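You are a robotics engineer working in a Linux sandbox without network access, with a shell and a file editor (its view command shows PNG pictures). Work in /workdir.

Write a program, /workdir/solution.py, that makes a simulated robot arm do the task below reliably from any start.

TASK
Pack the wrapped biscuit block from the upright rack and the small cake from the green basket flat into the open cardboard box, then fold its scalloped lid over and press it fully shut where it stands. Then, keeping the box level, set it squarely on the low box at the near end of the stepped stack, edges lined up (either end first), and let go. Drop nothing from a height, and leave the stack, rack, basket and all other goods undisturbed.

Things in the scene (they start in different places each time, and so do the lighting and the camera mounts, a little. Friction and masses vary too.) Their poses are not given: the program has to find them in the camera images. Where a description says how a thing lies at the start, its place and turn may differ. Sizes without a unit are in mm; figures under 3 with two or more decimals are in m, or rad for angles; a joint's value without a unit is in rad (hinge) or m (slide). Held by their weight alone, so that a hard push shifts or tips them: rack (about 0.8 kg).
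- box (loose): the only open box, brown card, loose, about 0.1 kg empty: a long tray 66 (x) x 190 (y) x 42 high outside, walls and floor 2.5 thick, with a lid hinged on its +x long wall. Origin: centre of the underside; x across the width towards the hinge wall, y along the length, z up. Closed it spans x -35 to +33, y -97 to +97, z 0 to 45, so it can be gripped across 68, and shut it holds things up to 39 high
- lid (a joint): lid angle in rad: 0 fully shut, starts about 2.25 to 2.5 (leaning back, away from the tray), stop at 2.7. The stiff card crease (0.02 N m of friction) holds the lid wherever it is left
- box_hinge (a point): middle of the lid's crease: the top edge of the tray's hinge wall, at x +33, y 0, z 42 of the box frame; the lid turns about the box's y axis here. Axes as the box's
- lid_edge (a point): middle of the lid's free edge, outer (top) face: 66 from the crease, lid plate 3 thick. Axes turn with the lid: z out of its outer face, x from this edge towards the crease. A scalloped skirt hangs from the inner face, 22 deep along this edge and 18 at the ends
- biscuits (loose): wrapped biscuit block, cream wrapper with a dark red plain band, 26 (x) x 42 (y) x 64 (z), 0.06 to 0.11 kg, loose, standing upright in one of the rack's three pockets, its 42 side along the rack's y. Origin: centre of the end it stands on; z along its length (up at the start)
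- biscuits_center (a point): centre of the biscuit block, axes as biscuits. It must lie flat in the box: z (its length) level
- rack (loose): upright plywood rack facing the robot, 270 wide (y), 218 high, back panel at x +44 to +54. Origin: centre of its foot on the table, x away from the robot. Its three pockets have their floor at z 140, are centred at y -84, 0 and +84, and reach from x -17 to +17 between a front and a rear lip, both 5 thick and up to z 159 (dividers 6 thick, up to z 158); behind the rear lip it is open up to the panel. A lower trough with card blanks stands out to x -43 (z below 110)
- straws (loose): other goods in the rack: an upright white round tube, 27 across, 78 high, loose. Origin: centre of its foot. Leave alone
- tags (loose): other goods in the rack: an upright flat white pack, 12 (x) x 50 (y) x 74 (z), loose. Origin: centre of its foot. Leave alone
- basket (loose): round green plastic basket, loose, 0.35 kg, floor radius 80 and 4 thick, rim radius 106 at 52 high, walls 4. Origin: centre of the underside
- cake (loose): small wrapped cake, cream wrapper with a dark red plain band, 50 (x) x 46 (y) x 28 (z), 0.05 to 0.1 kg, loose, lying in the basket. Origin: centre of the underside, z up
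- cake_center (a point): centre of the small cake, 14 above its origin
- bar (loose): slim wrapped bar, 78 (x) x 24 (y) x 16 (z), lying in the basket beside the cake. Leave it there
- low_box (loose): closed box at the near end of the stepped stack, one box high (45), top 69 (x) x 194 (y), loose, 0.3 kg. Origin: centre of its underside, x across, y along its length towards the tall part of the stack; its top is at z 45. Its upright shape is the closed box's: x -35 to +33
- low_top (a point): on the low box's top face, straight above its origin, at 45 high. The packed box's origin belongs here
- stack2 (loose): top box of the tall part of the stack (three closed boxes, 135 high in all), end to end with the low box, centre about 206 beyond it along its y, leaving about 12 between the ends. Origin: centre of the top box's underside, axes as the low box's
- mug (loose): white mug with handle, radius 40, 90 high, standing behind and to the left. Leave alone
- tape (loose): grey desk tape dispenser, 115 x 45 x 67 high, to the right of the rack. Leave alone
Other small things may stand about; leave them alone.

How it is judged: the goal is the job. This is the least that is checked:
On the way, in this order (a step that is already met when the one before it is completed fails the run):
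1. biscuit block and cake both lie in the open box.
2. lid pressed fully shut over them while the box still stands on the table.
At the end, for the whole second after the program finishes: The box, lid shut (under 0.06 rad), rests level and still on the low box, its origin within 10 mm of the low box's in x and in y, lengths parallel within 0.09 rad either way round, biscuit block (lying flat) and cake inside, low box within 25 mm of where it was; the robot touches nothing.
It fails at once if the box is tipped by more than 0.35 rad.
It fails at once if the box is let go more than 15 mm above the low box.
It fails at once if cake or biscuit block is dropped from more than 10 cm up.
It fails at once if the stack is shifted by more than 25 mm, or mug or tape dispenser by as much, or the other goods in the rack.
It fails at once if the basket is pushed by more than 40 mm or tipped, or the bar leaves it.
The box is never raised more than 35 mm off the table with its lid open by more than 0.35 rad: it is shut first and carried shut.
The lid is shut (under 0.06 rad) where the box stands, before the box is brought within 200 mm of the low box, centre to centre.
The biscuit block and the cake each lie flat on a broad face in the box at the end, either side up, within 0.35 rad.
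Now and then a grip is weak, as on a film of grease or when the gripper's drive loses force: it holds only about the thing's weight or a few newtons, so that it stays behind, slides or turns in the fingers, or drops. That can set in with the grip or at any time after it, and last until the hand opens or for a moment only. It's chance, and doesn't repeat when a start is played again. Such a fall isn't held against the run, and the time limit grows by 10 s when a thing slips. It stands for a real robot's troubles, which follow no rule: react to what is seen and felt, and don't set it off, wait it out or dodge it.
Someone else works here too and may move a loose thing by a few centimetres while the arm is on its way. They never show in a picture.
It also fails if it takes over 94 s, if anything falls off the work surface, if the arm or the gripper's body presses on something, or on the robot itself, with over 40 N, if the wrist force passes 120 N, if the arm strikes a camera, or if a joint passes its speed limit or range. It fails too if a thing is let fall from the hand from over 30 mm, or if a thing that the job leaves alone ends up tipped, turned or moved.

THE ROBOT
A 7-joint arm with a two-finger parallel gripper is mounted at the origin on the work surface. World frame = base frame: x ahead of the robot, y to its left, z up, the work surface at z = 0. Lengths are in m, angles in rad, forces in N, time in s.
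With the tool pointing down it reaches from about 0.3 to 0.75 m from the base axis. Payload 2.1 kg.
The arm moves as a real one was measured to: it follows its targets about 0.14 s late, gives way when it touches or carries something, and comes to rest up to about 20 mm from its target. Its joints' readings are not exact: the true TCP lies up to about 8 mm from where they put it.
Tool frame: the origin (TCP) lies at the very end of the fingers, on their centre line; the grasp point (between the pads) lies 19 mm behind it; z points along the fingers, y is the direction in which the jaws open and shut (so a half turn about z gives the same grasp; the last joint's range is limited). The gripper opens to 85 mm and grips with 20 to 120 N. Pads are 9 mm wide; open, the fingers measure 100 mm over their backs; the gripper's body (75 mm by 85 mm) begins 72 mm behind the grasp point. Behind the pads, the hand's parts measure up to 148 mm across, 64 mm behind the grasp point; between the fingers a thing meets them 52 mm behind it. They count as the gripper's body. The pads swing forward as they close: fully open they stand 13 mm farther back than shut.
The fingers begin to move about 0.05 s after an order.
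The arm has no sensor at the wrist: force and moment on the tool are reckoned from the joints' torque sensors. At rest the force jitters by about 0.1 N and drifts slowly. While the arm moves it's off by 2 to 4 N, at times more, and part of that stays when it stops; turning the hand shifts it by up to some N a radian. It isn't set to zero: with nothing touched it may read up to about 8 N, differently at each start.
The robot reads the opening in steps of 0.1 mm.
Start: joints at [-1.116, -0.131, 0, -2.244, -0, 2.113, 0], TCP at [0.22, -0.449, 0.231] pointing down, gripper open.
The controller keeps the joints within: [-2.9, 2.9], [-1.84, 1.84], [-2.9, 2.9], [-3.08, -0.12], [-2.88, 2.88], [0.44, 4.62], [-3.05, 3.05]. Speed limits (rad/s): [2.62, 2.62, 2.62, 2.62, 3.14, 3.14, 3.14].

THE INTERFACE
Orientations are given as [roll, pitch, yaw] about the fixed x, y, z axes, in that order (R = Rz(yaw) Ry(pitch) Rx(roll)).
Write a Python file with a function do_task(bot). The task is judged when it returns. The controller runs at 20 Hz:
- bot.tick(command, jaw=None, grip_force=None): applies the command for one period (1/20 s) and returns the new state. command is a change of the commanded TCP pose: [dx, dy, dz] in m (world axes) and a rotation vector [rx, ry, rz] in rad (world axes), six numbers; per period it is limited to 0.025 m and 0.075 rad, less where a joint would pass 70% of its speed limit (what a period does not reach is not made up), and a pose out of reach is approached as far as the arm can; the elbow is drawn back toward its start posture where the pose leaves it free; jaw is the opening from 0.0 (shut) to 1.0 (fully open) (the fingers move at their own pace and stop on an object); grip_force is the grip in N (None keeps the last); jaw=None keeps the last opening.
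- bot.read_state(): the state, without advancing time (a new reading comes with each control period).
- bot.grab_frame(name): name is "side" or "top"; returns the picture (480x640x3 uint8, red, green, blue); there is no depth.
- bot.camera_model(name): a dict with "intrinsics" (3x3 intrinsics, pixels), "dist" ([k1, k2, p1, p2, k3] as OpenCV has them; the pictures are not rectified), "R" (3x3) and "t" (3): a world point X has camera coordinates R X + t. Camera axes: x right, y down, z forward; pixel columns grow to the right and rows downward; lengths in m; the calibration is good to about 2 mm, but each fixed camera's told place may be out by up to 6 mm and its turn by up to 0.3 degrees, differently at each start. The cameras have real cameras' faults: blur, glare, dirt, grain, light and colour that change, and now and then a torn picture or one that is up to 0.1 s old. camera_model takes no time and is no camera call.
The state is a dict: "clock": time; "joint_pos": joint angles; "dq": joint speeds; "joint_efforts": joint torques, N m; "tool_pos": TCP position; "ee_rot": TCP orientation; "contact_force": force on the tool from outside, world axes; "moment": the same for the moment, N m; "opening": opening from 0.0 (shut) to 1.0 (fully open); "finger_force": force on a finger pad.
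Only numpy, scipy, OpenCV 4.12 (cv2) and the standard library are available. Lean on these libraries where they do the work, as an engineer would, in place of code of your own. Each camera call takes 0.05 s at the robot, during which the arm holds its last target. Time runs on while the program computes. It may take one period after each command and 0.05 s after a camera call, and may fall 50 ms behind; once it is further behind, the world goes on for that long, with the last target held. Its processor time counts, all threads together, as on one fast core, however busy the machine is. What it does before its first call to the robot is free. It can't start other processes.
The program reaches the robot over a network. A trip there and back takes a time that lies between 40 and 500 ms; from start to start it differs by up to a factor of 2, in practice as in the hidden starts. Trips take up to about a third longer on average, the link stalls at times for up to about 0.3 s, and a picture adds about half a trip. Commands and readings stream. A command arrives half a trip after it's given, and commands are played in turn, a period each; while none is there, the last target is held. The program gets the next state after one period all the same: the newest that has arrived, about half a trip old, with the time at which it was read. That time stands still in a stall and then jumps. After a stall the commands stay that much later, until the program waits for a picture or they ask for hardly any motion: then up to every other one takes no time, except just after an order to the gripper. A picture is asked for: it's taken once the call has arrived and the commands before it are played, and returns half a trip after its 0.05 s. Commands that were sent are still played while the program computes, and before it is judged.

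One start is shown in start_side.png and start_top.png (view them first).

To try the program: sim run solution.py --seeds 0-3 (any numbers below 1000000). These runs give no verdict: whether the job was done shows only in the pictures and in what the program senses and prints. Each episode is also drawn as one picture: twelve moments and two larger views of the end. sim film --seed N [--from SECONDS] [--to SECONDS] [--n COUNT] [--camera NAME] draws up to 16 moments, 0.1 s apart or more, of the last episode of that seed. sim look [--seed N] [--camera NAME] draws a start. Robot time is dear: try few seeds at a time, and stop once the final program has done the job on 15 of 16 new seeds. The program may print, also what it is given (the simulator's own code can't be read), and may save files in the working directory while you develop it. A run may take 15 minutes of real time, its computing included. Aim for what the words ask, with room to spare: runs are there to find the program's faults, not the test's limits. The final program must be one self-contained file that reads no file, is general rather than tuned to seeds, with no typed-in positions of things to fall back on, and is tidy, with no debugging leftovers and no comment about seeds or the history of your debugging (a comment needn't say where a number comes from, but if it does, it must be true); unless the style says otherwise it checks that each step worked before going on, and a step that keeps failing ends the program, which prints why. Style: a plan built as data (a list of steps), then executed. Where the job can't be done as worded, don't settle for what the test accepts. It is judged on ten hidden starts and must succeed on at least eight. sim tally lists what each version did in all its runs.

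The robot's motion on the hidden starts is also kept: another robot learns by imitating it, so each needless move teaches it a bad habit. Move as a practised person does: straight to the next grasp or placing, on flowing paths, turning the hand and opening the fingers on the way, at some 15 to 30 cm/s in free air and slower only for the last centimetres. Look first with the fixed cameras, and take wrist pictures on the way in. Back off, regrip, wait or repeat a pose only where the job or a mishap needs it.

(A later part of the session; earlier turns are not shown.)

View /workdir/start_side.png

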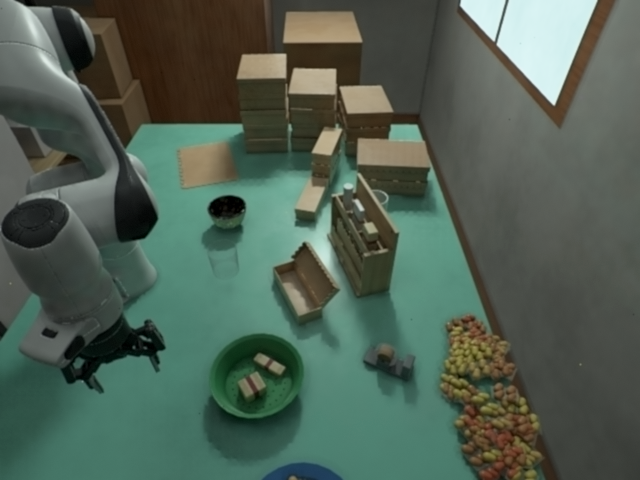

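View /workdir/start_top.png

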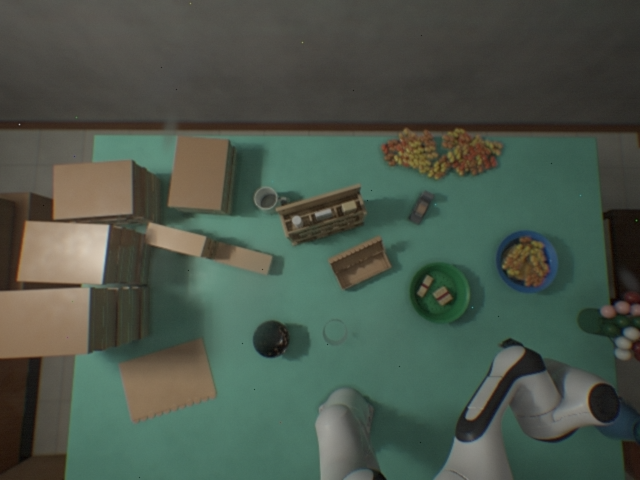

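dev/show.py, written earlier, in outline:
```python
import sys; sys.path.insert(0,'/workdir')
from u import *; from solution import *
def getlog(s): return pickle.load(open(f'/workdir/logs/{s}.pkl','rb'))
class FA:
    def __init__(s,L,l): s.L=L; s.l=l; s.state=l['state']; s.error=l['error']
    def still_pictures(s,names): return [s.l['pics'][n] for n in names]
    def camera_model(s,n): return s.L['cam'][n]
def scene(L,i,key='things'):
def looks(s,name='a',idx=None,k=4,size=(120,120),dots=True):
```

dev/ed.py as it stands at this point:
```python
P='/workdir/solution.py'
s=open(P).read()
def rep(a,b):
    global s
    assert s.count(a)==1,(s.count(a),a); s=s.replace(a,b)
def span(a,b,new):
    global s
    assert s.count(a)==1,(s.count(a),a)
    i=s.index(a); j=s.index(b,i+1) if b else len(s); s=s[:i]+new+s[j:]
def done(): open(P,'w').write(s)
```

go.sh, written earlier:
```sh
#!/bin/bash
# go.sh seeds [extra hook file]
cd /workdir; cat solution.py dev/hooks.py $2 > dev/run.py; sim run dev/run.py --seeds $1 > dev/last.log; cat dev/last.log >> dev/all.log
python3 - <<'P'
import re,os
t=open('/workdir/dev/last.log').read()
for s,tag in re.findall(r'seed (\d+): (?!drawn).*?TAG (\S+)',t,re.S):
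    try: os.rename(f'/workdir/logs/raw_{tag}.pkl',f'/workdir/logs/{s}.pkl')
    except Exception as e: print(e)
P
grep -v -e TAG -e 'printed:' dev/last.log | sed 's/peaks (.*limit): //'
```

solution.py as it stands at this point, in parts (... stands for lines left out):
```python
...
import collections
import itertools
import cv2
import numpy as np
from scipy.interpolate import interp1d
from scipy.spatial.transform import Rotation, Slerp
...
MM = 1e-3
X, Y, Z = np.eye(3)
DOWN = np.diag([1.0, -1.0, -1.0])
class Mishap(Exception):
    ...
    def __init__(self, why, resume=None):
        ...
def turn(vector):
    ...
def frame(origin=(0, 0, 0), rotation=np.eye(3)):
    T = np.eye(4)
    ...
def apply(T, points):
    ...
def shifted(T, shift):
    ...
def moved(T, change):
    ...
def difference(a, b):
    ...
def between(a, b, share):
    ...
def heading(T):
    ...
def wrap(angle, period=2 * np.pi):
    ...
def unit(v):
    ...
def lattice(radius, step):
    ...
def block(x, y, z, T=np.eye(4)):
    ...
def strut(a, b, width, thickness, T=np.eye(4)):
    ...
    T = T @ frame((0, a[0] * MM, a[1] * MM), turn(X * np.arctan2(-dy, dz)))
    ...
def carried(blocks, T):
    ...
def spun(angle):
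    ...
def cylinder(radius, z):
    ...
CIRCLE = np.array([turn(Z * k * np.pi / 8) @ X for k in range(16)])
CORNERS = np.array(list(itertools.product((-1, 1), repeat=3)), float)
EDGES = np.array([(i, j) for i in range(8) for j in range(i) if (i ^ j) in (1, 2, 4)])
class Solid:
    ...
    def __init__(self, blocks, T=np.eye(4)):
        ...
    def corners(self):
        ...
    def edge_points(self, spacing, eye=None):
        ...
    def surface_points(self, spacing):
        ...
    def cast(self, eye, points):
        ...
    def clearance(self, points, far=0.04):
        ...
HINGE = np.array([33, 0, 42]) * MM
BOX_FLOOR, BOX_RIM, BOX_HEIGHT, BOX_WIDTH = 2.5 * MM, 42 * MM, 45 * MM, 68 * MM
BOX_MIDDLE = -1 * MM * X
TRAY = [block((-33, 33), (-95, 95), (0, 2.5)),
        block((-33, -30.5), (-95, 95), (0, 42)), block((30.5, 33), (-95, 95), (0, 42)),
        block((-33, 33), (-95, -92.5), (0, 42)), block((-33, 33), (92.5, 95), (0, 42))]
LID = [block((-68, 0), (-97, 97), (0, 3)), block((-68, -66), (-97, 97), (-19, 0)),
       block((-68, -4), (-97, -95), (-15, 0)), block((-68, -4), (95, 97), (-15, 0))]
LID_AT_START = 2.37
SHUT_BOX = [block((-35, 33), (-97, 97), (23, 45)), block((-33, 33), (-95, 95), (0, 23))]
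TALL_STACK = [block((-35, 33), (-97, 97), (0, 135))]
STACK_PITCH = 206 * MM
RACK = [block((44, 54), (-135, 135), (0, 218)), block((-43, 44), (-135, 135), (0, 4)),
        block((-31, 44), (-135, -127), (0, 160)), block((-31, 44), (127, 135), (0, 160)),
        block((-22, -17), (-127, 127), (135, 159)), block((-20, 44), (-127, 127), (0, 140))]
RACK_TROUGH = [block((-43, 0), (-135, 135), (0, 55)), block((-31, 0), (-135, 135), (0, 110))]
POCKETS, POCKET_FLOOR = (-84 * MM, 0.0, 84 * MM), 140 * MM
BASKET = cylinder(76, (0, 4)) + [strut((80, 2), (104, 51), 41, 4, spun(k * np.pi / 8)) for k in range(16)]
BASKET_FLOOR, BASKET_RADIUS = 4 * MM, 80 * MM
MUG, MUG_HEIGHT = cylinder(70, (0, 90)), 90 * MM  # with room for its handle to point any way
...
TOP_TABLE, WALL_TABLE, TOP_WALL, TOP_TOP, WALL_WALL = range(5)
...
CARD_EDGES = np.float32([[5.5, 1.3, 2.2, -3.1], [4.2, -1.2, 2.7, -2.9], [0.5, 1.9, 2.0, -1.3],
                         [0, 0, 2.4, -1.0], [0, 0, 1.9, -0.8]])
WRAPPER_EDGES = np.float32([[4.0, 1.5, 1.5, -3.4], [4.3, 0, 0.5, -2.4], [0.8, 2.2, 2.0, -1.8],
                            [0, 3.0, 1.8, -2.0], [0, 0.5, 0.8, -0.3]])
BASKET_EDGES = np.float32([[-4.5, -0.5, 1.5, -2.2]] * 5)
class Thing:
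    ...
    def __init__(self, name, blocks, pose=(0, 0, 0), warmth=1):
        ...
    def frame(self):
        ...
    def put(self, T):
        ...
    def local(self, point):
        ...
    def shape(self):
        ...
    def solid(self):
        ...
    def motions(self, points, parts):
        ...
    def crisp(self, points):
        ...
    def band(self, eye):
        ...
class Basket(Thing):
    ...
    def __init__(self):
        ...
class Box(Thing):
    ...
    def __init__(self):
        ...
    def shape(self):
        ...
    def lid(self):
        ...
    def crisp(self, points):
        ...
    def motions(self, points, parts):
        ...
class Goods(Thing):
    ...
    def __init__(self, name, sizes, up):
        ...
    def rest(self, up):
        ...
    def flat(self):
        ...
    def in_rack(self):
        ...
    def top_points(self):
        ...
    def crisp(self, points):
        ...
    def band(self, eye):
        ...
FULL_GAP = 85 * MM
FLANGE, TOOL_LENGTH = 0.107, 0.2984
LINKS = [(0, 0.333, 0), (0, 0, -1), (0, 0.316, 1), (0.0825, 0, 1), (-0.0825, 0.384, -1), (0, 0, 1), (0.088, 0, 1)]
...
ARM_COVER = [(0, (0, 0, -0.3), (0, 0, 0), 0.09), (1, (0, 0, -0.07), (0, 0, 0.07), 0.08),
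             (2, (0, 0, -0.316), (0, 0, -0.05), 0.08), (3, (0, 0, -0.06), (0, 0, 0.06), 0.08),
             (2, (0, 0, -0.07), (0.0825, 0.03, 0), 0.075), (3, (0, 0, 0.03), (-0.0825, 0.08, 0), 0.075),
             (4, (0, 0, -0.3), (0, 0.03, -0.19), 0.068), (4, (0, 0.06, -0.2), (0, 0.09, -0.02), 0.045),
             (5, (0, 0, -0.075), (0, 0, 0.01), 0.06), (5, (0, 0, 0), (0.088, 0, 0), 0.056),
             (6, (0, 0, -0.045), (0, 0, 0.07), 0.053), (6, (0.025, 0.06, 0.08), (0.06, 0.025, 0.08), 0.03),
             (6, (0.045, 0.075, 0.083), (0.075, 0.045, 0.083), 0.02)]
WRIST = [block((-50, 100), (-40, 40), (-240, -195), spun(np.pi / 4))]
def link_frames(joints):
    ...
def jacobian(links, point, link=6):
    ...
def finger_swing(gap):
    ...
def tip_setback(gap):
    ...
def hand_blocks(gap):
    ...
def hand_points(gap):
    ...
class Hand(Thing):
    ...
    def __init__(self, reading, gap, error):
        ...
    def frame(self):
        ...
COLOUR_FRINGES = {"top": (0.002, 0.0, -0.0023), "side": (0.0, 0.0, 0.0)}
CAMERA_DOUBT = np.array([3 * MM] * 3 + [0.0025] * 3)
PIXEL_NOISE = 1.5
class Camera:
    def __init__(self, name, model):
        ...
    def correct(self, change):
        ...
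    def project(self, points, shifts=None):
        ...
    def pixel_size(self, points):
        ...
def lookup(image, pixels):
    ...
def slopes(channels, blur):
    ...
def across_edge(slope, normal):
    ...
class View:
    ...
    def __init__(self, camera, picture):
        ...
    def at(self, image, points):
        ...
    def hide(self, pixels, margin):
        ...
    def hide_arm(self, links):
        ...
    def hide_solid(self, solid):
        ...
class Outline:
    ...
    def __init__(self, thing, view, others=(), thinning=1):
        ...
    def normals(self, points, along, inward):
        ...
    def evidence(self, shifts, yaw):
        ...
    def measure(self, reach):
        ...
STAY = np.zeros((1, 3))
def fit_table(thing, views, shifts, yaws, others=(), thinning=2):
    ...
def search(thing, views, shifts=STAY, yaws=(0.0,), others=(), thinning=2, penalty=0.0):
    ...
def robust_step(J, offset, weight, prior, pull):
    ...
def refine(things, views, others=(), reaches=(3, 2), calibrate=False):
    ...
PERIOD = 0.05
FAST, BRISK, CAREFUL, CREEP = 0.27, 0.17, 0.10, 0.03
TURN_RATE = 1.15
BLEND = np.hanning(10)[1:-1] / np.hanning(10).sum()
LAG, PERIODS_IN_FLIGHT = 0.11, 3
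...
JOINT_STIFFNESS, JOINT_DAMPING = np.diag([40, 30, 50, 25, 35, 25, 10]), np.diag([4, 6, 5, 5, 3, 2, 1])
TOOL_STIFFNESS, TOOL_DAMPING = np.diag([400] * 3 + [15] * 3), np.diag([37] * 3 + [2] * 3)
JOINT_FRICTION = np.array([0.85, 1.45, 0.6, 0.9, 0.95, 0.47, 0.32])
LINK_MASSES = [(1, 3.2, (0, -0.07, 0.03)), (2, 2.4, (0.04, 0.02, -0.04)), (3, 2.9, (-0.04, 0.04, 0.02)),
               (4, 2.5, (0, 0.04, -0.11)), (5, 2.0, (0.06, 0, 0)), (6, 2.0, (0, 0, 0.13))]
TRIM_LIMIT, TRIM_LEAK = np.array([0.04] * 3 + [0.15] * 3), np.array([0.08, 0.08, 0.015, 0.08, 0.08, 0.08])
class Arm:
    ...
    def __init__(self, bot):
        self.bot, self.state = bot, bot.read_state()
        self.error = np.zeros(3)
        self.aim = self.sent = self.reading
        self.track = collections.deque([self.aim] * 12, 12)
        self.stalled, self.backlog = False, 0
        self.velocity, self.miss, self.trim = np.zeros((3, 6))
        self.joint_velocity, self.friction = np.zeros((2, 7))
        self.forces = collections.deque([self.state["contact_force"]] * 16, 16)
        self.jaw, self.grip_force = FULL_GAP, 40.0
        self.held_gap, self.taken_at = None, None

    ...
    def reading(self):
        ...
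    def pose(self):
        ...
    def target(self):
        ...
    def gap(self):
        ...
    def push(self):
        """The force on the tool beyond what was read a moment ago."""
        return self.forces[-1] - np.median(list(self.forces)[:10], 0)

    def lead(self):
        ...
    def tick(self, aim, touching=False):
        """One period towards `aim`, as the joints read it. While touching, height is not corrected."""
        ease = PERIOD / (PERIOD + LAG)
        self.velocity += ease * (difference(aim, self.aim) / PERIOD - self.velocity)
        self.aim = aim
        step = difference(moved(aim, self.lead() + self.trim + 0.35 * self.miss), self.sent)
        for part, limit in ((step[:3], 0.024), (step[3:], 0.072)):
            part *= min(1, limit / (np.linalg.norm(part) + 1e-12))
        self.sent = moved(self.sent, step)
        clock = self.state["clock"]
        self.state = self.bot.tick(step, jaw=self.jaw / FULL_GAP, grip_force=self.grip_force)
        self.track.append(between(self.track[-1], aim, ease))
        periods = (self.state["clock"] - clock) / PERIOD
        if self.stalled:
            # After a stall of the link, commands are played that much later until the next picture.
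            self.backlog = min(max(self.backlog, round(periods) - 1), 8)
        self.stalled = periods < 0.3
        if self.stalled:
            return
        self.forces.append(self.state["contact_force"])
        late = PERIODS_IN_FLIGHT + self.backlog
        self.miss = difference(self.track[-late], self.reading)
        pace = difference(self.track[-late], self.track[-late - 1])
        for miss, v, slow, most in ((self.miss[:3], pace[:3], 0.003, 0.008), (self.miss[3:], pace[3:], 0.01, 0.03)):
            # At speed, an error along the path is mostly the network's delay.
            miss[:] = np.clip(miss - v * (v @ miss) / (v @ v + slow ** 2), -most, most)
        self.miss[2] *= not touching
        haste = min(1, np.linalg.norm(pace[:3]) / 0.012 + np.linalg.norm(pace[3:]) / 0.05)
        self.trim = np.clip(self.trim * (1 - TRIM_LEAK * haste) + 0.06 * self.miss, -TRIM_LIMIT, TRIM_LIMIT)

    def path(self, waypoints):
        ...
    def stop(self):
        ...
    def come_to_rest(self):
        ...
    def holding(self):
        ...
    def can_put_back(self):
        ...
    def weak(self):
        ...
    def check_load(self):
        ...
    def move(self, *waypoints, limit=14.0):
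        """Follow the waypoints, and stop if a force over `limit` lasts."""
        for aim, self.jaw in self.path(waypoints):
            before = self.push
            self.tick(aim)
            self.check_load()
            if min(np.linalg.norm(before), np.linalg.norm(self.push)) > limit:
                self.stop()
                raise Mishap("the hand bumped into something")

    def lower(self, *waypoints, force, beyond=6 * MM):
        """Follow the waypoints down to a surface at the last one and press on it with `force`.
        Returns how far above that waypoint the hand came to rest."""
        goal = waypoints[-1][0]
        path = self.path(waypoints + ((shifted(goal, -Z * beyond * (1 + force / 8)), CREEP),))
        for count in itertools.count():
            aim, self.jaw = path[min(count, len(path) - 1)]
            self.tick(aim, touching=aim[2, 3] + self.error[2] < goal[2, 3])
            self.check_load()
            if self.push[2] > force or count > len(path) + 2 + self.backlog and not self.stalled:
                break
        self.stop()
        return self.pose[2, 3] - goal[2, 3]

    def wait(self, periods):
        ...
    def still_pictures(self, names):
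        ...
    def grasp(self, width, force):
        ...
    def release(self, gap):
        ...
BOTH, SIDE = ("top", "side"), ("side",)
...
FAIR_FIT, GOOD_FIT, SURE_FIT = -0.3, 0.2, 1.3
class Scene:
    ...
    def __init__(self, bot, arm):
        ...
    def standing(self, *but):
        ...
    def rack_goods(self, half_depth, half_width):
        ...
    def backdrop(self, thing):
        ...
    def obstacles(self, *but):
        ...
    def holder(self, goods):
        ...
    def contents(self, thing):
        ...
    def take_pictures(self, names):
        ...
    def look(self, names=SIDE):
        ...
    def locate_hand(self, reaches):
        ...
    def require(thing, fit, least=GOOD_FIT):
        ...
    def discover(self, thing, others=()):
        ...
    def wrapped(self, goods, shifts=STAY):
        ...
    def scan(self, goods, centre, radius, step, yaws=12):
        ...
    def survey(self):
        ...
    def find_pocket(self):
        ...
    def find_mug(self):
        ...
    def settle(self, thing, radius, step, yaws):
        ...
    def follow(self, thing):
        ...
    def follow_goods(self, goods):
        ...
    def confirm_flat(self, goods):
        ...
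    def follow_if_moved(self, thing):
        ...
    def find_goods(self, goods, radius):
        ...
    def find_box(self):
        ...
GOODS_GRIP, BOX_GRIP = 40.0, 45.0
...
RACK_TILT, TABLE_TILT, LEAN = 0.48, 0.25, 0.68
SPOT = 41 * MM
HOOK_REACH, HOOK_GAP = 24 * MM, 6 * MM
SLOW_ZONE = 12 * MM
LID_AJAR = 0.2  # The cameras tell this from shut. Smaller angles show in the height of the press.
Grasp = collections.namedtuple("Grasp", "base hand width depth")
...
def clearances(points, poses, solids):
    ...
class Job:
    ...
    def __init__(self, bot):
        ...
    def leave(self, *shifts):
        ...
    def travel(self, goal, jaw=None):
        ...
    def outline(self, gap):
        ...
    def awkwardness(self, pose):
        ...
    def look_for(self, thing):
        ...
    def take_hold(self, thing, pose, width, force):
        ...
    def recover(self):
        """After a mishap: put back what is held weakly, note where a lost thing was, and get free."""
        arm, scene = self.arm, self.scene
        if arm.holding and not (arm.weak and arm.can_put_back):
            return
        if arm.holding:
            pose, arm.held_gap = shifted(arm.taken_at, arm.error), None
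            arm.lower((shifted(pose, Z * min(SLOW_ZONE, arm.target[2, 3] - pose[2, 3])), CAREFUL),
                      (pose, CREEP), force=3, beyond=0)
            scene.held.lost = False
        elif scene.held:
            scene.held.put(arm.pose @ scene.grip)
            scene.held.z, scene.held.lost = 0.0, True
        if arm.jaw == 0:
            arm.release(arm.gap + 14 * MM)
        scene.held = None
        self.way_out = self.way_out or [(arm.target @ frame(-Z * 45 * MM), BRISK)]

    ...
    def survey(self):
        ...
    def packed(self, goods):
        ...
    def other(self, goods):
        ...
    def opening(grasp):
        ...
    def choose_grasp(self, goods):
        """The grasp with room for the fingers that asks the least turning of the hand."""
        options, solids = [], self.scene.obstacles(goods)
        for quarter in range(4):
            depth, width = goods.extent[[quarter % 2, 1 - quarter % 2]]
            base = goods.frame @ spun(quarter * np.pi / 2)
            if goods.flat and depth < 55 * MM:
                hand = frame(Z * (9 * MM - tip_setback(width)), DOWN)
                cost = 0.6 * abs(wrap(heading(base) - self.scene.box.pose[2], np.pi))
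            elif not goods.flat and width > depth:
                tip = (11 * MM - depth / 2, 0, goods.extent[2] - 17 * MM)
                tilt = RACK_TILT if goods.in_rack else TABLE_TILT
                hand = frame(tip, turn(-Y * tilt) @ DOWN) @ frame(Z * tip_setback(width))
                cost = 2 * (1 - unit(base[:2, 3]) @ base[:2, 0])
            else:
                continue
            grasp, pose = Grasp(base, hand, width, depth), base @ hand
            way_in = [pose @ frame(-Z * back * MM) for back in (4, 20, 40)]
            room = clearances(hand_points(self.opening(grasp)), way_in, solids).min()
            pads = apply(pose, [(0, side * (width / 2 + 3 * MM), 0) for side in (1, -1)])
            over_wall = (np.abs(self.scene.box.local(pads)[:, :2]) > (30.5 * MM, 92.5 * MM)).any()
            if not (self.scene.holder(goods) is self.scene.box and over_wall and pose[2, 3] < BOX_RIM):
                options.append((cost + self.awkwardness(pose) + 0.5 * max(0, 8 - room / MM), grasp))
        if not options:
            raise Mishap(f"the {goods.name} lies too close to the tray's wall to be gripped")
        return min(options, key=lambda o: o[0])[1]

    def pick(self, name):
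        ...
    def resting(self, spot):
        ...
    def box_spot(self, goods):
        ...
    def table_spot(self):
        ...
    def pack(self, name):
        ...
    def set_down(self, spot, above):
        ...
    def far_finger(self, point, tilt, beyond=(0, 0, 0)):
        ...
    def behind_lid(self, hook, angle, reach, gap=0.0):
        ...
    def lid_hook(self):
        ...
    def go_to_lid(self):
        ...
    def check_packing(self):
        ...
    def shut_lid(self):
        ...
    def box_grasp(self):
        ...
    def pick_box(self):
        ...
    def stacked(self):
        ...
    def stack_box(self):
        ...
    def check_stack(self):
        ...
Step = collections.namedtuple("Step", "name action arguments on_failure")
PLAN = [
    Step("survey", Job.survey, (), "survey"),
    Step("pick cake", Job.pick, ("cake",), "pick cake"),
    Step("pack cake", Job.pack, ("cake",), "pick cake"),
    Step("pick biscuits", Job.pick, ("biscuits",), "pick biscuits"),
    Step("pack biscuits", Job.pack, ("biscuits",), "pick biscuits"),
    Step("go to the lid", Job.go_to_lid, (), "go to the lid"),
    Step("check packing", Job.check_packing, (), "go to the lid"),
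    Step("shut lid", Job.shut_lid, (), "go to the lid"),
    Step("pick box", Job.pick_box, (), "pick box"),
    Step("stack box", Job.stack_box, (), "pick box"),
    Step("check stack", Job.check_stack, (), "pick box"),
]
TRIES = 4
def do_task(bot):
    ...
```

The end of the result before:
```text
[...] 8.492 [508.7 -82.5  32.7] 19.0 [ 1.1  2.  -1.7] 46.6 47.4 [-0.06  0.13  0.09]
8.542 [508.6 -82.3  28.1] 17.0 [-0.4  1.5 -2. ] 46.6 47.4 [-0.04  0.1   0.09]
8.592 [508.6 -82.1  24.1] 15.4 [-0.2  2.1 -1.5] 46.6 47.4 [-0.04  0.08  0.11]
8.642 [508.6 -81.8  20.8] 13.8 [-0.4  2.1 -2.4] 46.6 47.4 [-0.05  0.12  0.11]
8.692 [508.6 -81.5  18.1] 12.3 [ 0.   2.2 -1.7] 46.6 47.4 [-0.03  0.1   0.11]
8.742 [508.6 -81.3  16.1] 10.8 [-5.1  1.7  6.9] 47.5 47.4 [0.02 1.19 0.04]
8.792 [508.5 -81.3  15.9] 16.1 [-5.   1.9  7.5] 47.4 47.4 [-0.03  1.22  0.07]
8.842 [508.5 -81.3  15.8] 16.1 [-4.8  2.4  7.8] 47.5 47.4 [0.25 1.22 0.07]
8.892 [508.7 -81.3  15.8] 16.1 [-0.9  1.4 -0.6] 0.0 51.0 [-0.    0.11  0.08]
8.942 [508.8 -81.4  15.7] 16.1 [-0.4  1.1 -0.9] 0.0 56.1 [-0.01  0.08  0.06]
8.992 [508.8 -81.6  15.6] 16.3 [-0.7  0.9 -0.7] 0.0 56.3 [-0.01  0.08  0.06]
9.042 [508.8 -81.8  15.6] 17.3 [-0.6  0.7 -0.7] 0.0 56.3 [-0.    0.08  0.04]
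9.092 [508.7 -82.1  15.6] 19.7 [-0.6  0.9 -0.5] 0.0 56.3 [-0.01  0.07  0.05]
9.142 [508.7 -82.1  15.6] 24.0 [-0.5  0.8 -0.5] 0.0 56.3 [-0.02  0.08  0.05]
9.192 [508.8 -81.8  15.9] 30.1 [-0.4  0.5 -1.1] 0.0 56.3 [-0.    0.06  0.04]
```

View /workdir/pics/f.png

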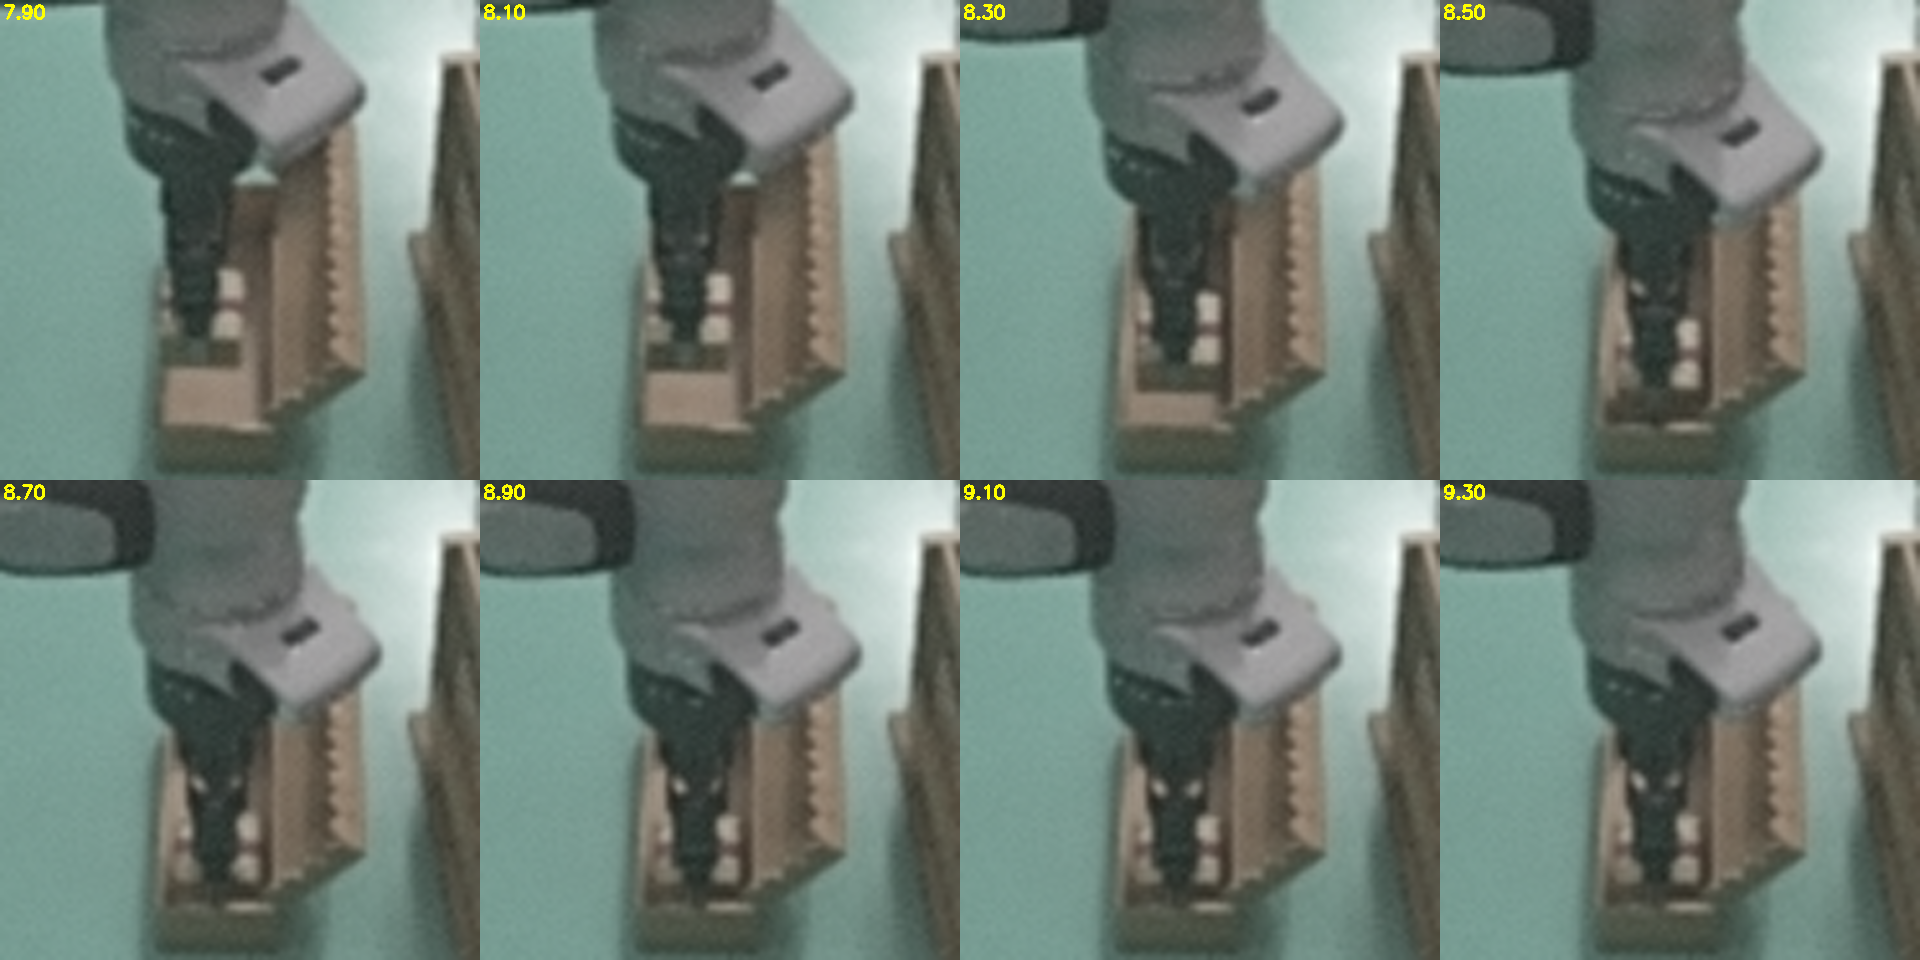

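```bash
cd /workdir/dev && export OMP_NUM_THREADS=1 OPENBLAS_NUM_THREADS=1 && python3 - <<'E'
from show import *
T=getlog(11)['ticks']; last=None
for x in T:
    s=x[0]; k=(round(s['finger_force']),round(s['opening']*85,1))
    if 4.2<s['clock']<8 and k!=last: print('%.3f'%s['clock'],np.round((s['tool_pos']+x[3])*1e3,1),np.round(s['contact_force'],1),round(s['finger_force'],1),round(s['opening']*85,1))
    last=k
E
```

```text
4.242 [ 492.7 -407.9   10. ] [-2.9  2.6  0.7] 0.0 64.4
4.292 [ 492.5 -408.1   10. ] [-2.9  2.6  0.3] 0.0 57.2
4.342 [ 492.4 -408.3    9.9] [-3.5  3.7  2.7] 1.8 49.7
4.383 [ 492.9 -408.8   10.7] [-2.8  1.8  0.7] 42.1 48.0
4.492 [ 492.8 -408.9   10.3] [-2.5  2.9  6.8] 43.1 48.0
4.692 [ 492.8 -409.    10.3] [-2.7  3.   2.3] 42.4 48.0
5.692 [ 494.1 -342.9   83.5] [-1.7  0.6 -2.4] 8.7 49.4
5.742 [ 494.2 -335.8   83.8] [-0.9 -0.2 -1.2] 3.5 49.6
5.792 [ 494.2 -328.7   84.2] [-3.   1.  -1.2] 48.3 47.4
5.842 [ 494.  -321.6   84.8] [-2.1  0.2 -1.6] 46.6 47.4
```

```bash
cd /workdir/dev && export OMP_NUM_THREADS=1 OPENBLAS_NUM_THREADS=1 && python3 - <<'E'
from show import *
rows=[]
for s in (8,10,11,7,9):
    T=getlog(s)['ticks']; b=T[0][0]['contact_force']*1.; P=[]; t=[]
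    for x in T:
        f=np.array(x[0]['contact_force']); b=b+np.clip(f-b,-.25,.25); P.append(np.r_[np.clip((f-b)[2],-8,8),np.clip(np.linalg.norm(f-b),0,8),x[0]['tool_pos'][2]*30]); t.append(x[0]['clock'])
    rows.append((str(s),t,P))
plot('b',rows,W=1900,H=260)
E
```

View /workdir/pics/b.png

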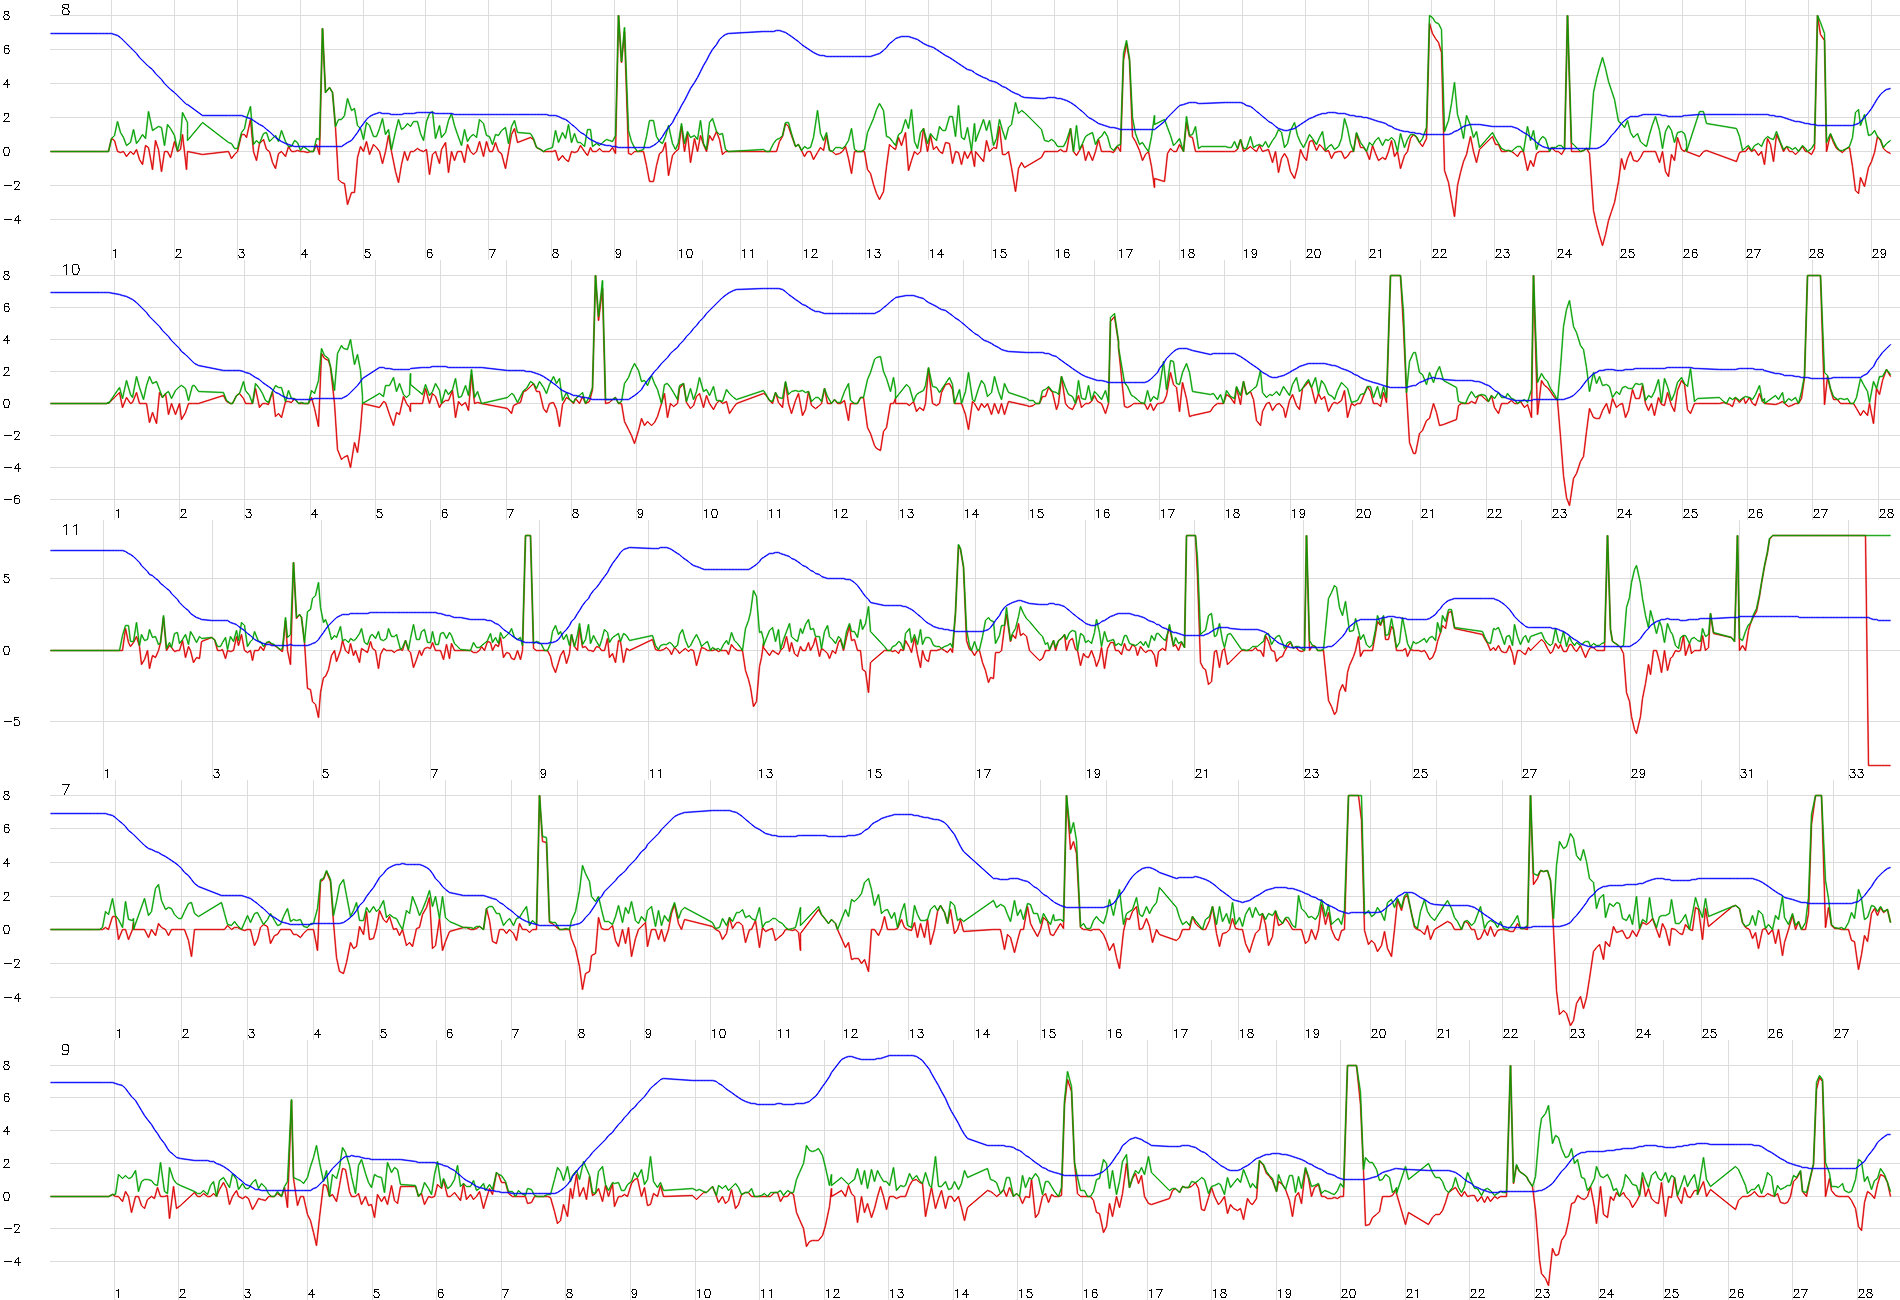

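```bash
cd /workdir/dev && export OMP_NUM_THREADS=1 OPENBLAS_NUM_THREADS=1 && cat > e.py <<'E'
from ed import *
rep('''        self.forces = collections.deque([self.state["contact_force"]] * 16, 16)
''','''        self.free_force = np.array(self.state["contact_force"])
''')
rep('''        """The force on the tool beyond what was read a moment ago."""
        return self.forces[-1] - np.median(list(self.forces)[:10], 0)
''','''        """The force on the tool beyond its slowly drifting reading in free air."""
        return self.state["contact_force"] - self.free_force
''')
rep('''        self.forces.append(self.state["contact_force"])
''','''        self.free_force += np.clip(self.push, -0.22, 0.22)
''')
rep('''        """Follow the waypoints, and stop if a force over `limit` lasts."""
        for aim, self.jaw in self.path(waypoints):
            before = self.push
            self.tick(aim)
            self.check_load()
            if min(np.linalg.norm(before), np.linalg.norm(self.push)) > limit:
''','''        """Follow the waypoints, and stop if a force over `limit` resists for two periods."""
        resisted = 0
        for aim, self.jaw in self.path(waypoints):
            self.tick(aim)
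            self.check_load()
            resisted = resisted + 1 if np.linalg.norm(self.push) > limit and self.push @ self.velocity[:3] < 0 else 0
            if resisted == 2:
''')
rep('''touching=aim[2, 3] + self.error[2] < goal[2, 3])''','''touching=self.push[2] > 2.5 or self.target[2, 3] < goal[2, 3])''')
rep('frame(Z * (9 * MM - tip_setback(width)), DOWN)','frame(Z * (8 * MM - tip_setback(width)), DOWN)')
rep('''            arm.release(arm.gap + 14 * MM)
        scene.held = None''','''            arm.release(arm.gap + 14 * MM)
        scene.held = None''')
done()
E
python3 e.py
./go.sh 20-23; python3 show.py 20 21 22 23 | grep -v -e '== ' -e 'bar fit' -e 'rack fit'
```

```text
seed 20: ran (29.74 s, 0.85 s of it while the program computed)
  {'wrist_N': 14.24, 'joint_speed': 0.47}; upsets: ['box was moved 26 mm at 2.4 s']
    done: the box is +2.0 mm across, +3.5 mm along and -0.055 rad off the low box, its lid at -0.06 rad
seed 21: ran (29.68 s, 0.7 s of it while the program computed)
  {'wrist_N': 15.69, 'joint_speed': 0.53}
    done: the box is +3.6 mm across, -3.6 mm along and +0.018 rad off the low box, its lid at 0.06 rad
seed 22: ran (29.73 s, 0.64 s of it while the program computed)
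  {'wrist_N': 14.75, 'joint_speed': 0.54}
    done: the box is +2.3 mm across, +4.5 mm along and +0.009 rad off the low box, its lid at 0.03 rad
seed 23: ran (30.08 s, 0.84 s of it while the program computed)
  {'wrist_N': 12.21, 'joint_speed': 0.55}; upsets: ['box was moved 27 mm at 5.2 s']
    done: the box is +2.0 mm across, -0.5 mm along and -0.031 rad off the low box, its lid at -0.04 rad
seed 20 drawn, picture: /workdir/pics/film_37_20.png
seed 21 drawn, picture: /workdir/pics/film_37_21.png
seed 22 drawn, picture: /workdir/pics/film_37_22.png
seed 23 drawn, picture: /workdir/pics/film_37_23.png
4 run
seed 20
  0.3 hand err [-2.6 -3.9  0. ] miss [ 0. -0.  0.] dq 0.003
  3.0 hand err [-4.7 -4.  -1. ] miss [-0.1  1.1  0.7] dq 0.074
  3.0   cake fit 3.51 moved [0.3 0.6] [0.014]
  4.6 grasp None gap 48.0 force 43.2 miss [ 0.7 -0.9  0.9 -3.9  0.7  2.6]
  7.0 hand err [-3.2 -4.6 -1.3] miss [ 1.   1.1 -3.6] dq 0.032
  7.0   box fit 1.04 moved [-21.9  15.6] [0.003 0.008] lid 2.34
  8.5 lower -> -0.2 miss [ 1.4  0.1 -0.2  0.9 -0.3  1. ] push [-1.6  0.8  4.9]
 10.9 hand err [-2.6 -7.2 -0.7] miss [ 0.8  1.  -4.3] dq 0.026
 10.9   biscuit block fit 2.39 moved [-0.6  1.7] [0.017]
 12.4 grasp None gap 40.0 force 41.8 miss [ 1.4 -0.5  0.4 -1.1 -2.3  1.1]
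 14.9 hand err [-1.1 -6.2 -1. ] miss [ 1.   0.4 -0.7] dq 0.016
 14.9   box fit 1.38 moved [ 0.3 -0.5] [ 0.002 -0.008] lid 2.33
 16.3 lower -> -1.7 miss [ 0.2 -0.4 -1.7  1.9 -0.6  0.6] push [-1.1  1.9  5.8]
 17.7 hand err [-2.9 -6.2 -1.4] miss [-2.2  1.8 -1. ] dq 0.048
 17.7   box fit 1.69 moved [-0.3  0.2] [ 0.005 -0.016] lid 2.32
 17.7   confirm cake True [ 1.06 -0.47  0.31 -0.21  1.73] in box [ -3. -42.   2.]
 17.7   confirm biscuit block True [ 1.29 -0.84 -0.45 -0.72  1.66] in box [-5. 40.  2.]
 20.5 lower -> 0.1 miss [ 1.1  0.2  0.1 -0.8  2.6  3.7] push [-2.7  0.   9.2]
 21.4 hand err [-3.4 -5.  -0.3] miss [-0.9 -2.  -4.2] dq 0.033
 21.4   box fit 0.90 moved [0.5 0.5] [0.002 0.039] lid 0.04
 22.8 grasp None gap 66.8 force 49.4 miss [-0.7 -0.4 -0.1  0.3  0.5 -0.3]
 25.6 hand err [ 0.9 -8.2 -2.1] miss [-1.1 -0.8 -3.9] dq 0.015
 25.6   low box fit 0.24 moved [ 3.  -0.2] [-0.057]
 27.0 lower -> -1.0 miss [-0.7  1.7 -1.   4.5  3.8 -6.5] push [-5.8 -1.3 12.3]
 28.4 hand err [ 1.9 -8.7 -2. ] miss [-0.5 -0.2  1.7] dq 0.025
 28.4   box fit 2.14 moved [1.4 3.7] [-0.055 -0.102] lid -0.06
 28.4   low box fit 1.22 moved [8.8 5. ] [-0.107]
seed 21
  0.4 hand err [-3.8  1.   0.1] miss [ 0. -0.  0.] dq 0.003
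  2.6 hand err [-4.8  0.9 -0.1] miss [ 0.4 -0.6 -2.4] dq 0.045
  2.6   cake fit 3.27 moved [0.4 0.7] [-0.013]
  4.3 grasp None gap 48.1 force 42.7 miss [ 1.5 -0.  -0.3 -1.5 -1.1 -0.2]
  7.0 hand err [-2.5  0.1 -0. ] miss [-1.   0.3 -0.9] dq 0.044
  7.0   box fit 0.85 moved [-0.6  0.1] [0.006 0.001] lid 2.41
  8.5 lower -> -1.1 miss [-0.7  1.7 -1.1  1.6  0.4  1.6] push [-7.2  5.4 23.4]
 11.0 hand err [-3.2 -2.5 -0. ] miss [ 1.7  1.2 -6.8] dq 0.030
 11.0   biscuit block fit 1.82 moved [-0.2  0.5] [0.001]
 12.6 grasp None gap 40.2 force 41.8 miss [ 1.7 -0.  -0.2 -1.8 -2.7  2. ]
 15.3 hand err [-0.4 -2.  -0.2] miss [ 0.5  0.3 -2.9] dq 0.025
 15.3   box fit 0.91 moved [-0.1  0.6] [-0.004  0.007] lid 2.42
 16.6 lower -> 0.4 miss [-1.1  2.1  0.4  0.6  1.8  2.1] push [-2.3  2.   6.8]
 18.1 hand err [-3.3 -2.  -0.3] miss [ 1.6  2.5 -5.7] dq 0.075
 18.1   box fit 1.11 moved [ 0.8 -1.2] [ 0.001 -0.026] lid 2.39
 18.1   confirm cake True [-0.21 -1.08 -0.17  0.1   0.21] in box [  6. -41.   2.]
 18.1   confirm biscuit block True [ 0.7  -1.01 -0.89 -0.94  1.21] in box [-5. 44.  2.]
 21.0 lower -> 0.9 miss [ 1.4  1.3  0.9 -0.9  1.8  2.6] push [-8.7 -0.3 18.9]
 21.9 hand err [-2.4 -1.3  0.2] miss [-0.5 -2.8 -4.7] dq 0.041
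 21.9   box fit 0.06 moved [0.8 1.4] [-0.013 -0.017] lid -0.02
 23.3 grasp None gap 66.8 force 49.2 miss [ 0.2 -1.   0.2 -0.4 -0.6 -1.3]
 25.5 hand err [ 1.2 -3.2  0.1] miss [-1.4 -0.9 -2.8] dq 0.003
 25.5   low box fit 0.41 moved [12.6 -6.8] [-0.026]
 26.8 lower -> 0.7 miss [ 1.  -0.8  0.7 -1.6  0.9 -0.1] push [-1.9 -0.4 10.5]
 28.3 hand err [ 2.1 -4.  -0.3] miss [ 0.  -1.2  1.6] dq 0.005
 28.3   box fit 2.36 moved [ 2.  -4.7] [0.018 0.077] lid 0.06
 28.3   low box fit 0.58 moved [-1.   1.7] [0.011]
seed 22
  0.3 hand err [-6.2 -2.3  0.6] miss [-0. -0.  0.] dq 0.002
  2.4 hand err [-6.7 -3.9 -0.2] miss [ 1.4  0.7 -2. ] dq 0.039
  2.4   cake fit 3.91 moved [0.2 0.5] [-0.006]
  4.0 grasp None gap 48.1 force 42.5 miss [ 0.9 -1.   0.6 -3.6  0.1  2.4]
  6.7 hand err [-5.2 -4.2 -0.2] miss [-1.1  0.5 -2.3] dq 0.051
  6.7   box fit 0.86 moved [-1.5  0.9] [0.011 0.025] lid 2.37
  8.2 lower -> -0.1 miss [-0.4  0.8 -0.1 -0.4 -0.2  1.3] push [-8.6  4.8 30.8]
 10.7 hand err [-3.5 -5.8 -0.8] miss [-1.3  1.7 -2.2] dq 0.009
 10.7   biscuit block fit 0.65 moved [-0.3 -0. ] [-0.027]
 12.2 grasp None gap 40.0 force 41.9 miss [ 1.9 -0.3  0.5 -0.8 -3.5  0. ]
 15.0 hand err [-3.8 -5.6 -0.7] miss [ 0.2  0.7 -0.1] dq 0.027
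 15.0   box fit 1.45 moved [ 0.6 -2.9] [-0.002 -0.006] lid 2.37
 16.4 lower -> -0.1 miss [ 0.3  0.8 -0.1  0.8  1.2  1.1] push [-2.2  2.3  5.5]
 17.8 hand err [-5.3 -5.8 -1.1] miss [ 1.4 -2.1 -7.8] dq 0.060
 17.8   box fit 1.81 moved [0.4 0.4] [-0.002 -0.016] lid 2.35
 17.8   confirm cake True [ 1.27 -0.58  0.12 -0.3   1.78] in box [ -3. -38.   2.]
 17.8   confirm biscuit block True [ 1.07 -0.37  0.18  0.21  1.79] in box [-2. 41.  2.]
 20.7 lower -> 0.5 miss [ 1.2 -1.6  0.5 -1.2  2.6  0.7] push [-4.3  0.2 10.7]
 21.8 hand err [-6.2 -4.4  0.4] miss [ 0.2  1.2 -3.5] dq 0.056
 21.8   box fit 1.82 moved [ 1.2 -0.7] [-0.01   0.071] lid 0.07
 23.1 grasp None gap 66.8 force 49.6 miss [ 1.1 -1.1  0.8 -0.4  0.2 -1.5]
 25.7 hand err [-0.5 -6.8 -0.1] miss [-1.  -0.3 -3.7] dq 0.013
 25.7   low box fit 0.09 moved [  6.4 -18.1] [-0.049]
 27.0 lower -> 0.4 miss [ 0.7 -1.4  0.4 -2.4  0.9  0.1] push [-1.8 -3.   7.7]
 28.4 hand err [ 0.3 -7.2 -0.2] miss [-0.1 -1.2  2. ] dq 0.010
 28.4   box fit 1.73 moved [3.5 3.6] [ 0.009 -0.036] lid 0.03
 28.4   low box fit 0.23 moved [ 6. 16.] [-0.035]
seed 23
  0.3 hand err [-6.9 -3.7 -0.5] miss [0. 0. 0.] dq 0.004
  2.7 hand err [-8.5 -5.8 -1.7] miss [ 1.9  1.6 -1.6] dq 0.017
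  2.7   cake fit 3.61 moved [0.2 0.2] [0.03]
  4.2 grasp None gap 44.1 force 42.2 miss [ 0.6 -1.2  0.5 -4.2  0.6  3.2]
  6.4 hand err [-6.1 -6.5 -1.6] miss [-0.4 -0.9 -1.7] dq 0.032
  6.4   box fit 0.66 moved [19.2 16.4] [0.017 0.026] lid 2.41
  8.2 lower -> 0.4 miss [-0.2  1.1  0.4 -3.9 -0.7  3.2] push [-2.1  1.1  6.2]
 10.9 hand err [-4.4 -7.2 -1.9] miss [-0.5 -1.8  0.7] dq 0.005
 10.9   biscuit block fit 0.74 moved [-1.1  1.7] [0.079]
 12.4 grasp None gap 40.0 force 41.6 miss [ 1.9  0.   0.4 -2.9 -3.7  2.5]
 15.2 hand err [-3.1 -7.1 -1.1] miss [-0.1  4.5 -0.7] dq 0.040
 15.2   box fit 0.96 moved [1.4 0.3] [-0.012 -0.003] lid 2.41
 16.6 lower -> 0.1 miss [ 0.5 -0.6  0.1  0.8  0.8  0.8] push [-1.7  2.6  8.3]
 18.0 hand err [-7.  -7.9 -2.8] miss [-1.6  7.3 -0.6] dq 0.055
 18.0   box fit 0.58 moved [-1.1 -0.6] [ 0.012 -0.006] lid 2.40
 18.0   confirm cake True [ 0.56 -0.48  0.27  0.36  1.5 ] in box [ -0. -38.   2.]
 18.0   confirm biscuit block True [ 0.85 -0.12  0.36  0.51  1.03] in box [-2. 38.  2.]
 21.3 lower -> -1.2 miss [ 1.9 -1.2 -1.2  0.8 -3.   1.1] push [-2.8 -1.2  8.9]
 22.2 hand err [-6.2 -7.  -1.5] miss [-0.   0.7 -4.3] dq 0.029
 22.2   box fit 1.61 moved [1.8 1. ] [-0.016  0.026] lid 0.03
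 23.6 grasp None gap 66.7 force 50.1 miss [ 0.2  0.2  0.7  1.  -1.1  1.4]
 26.0 hand err [-1.7 -7.9 -2.5] miss [ 0.5 -0.9 -4.6] dq 0.003
 26.0   low box fit 0.31 moved [-2.6 -3.3] [0.008]
 27.3 lower -> -0.4 miss [ 0.8 -1.1 -0.4 -2.1  0.3  0.8] push [-2.8 -2.5  7.9]
 28.7 hand err [-1.3 -8.7 -1.7] miss [-0.3 -0.6  1.8] dq 0.008
 28.7   box fit 2.79 moved [ 2.  -0.1] [-0.031 -0.066] lid -0.04
 28.7   low box fit 1.14 moved [8.9 5.5] [-0.113]
```

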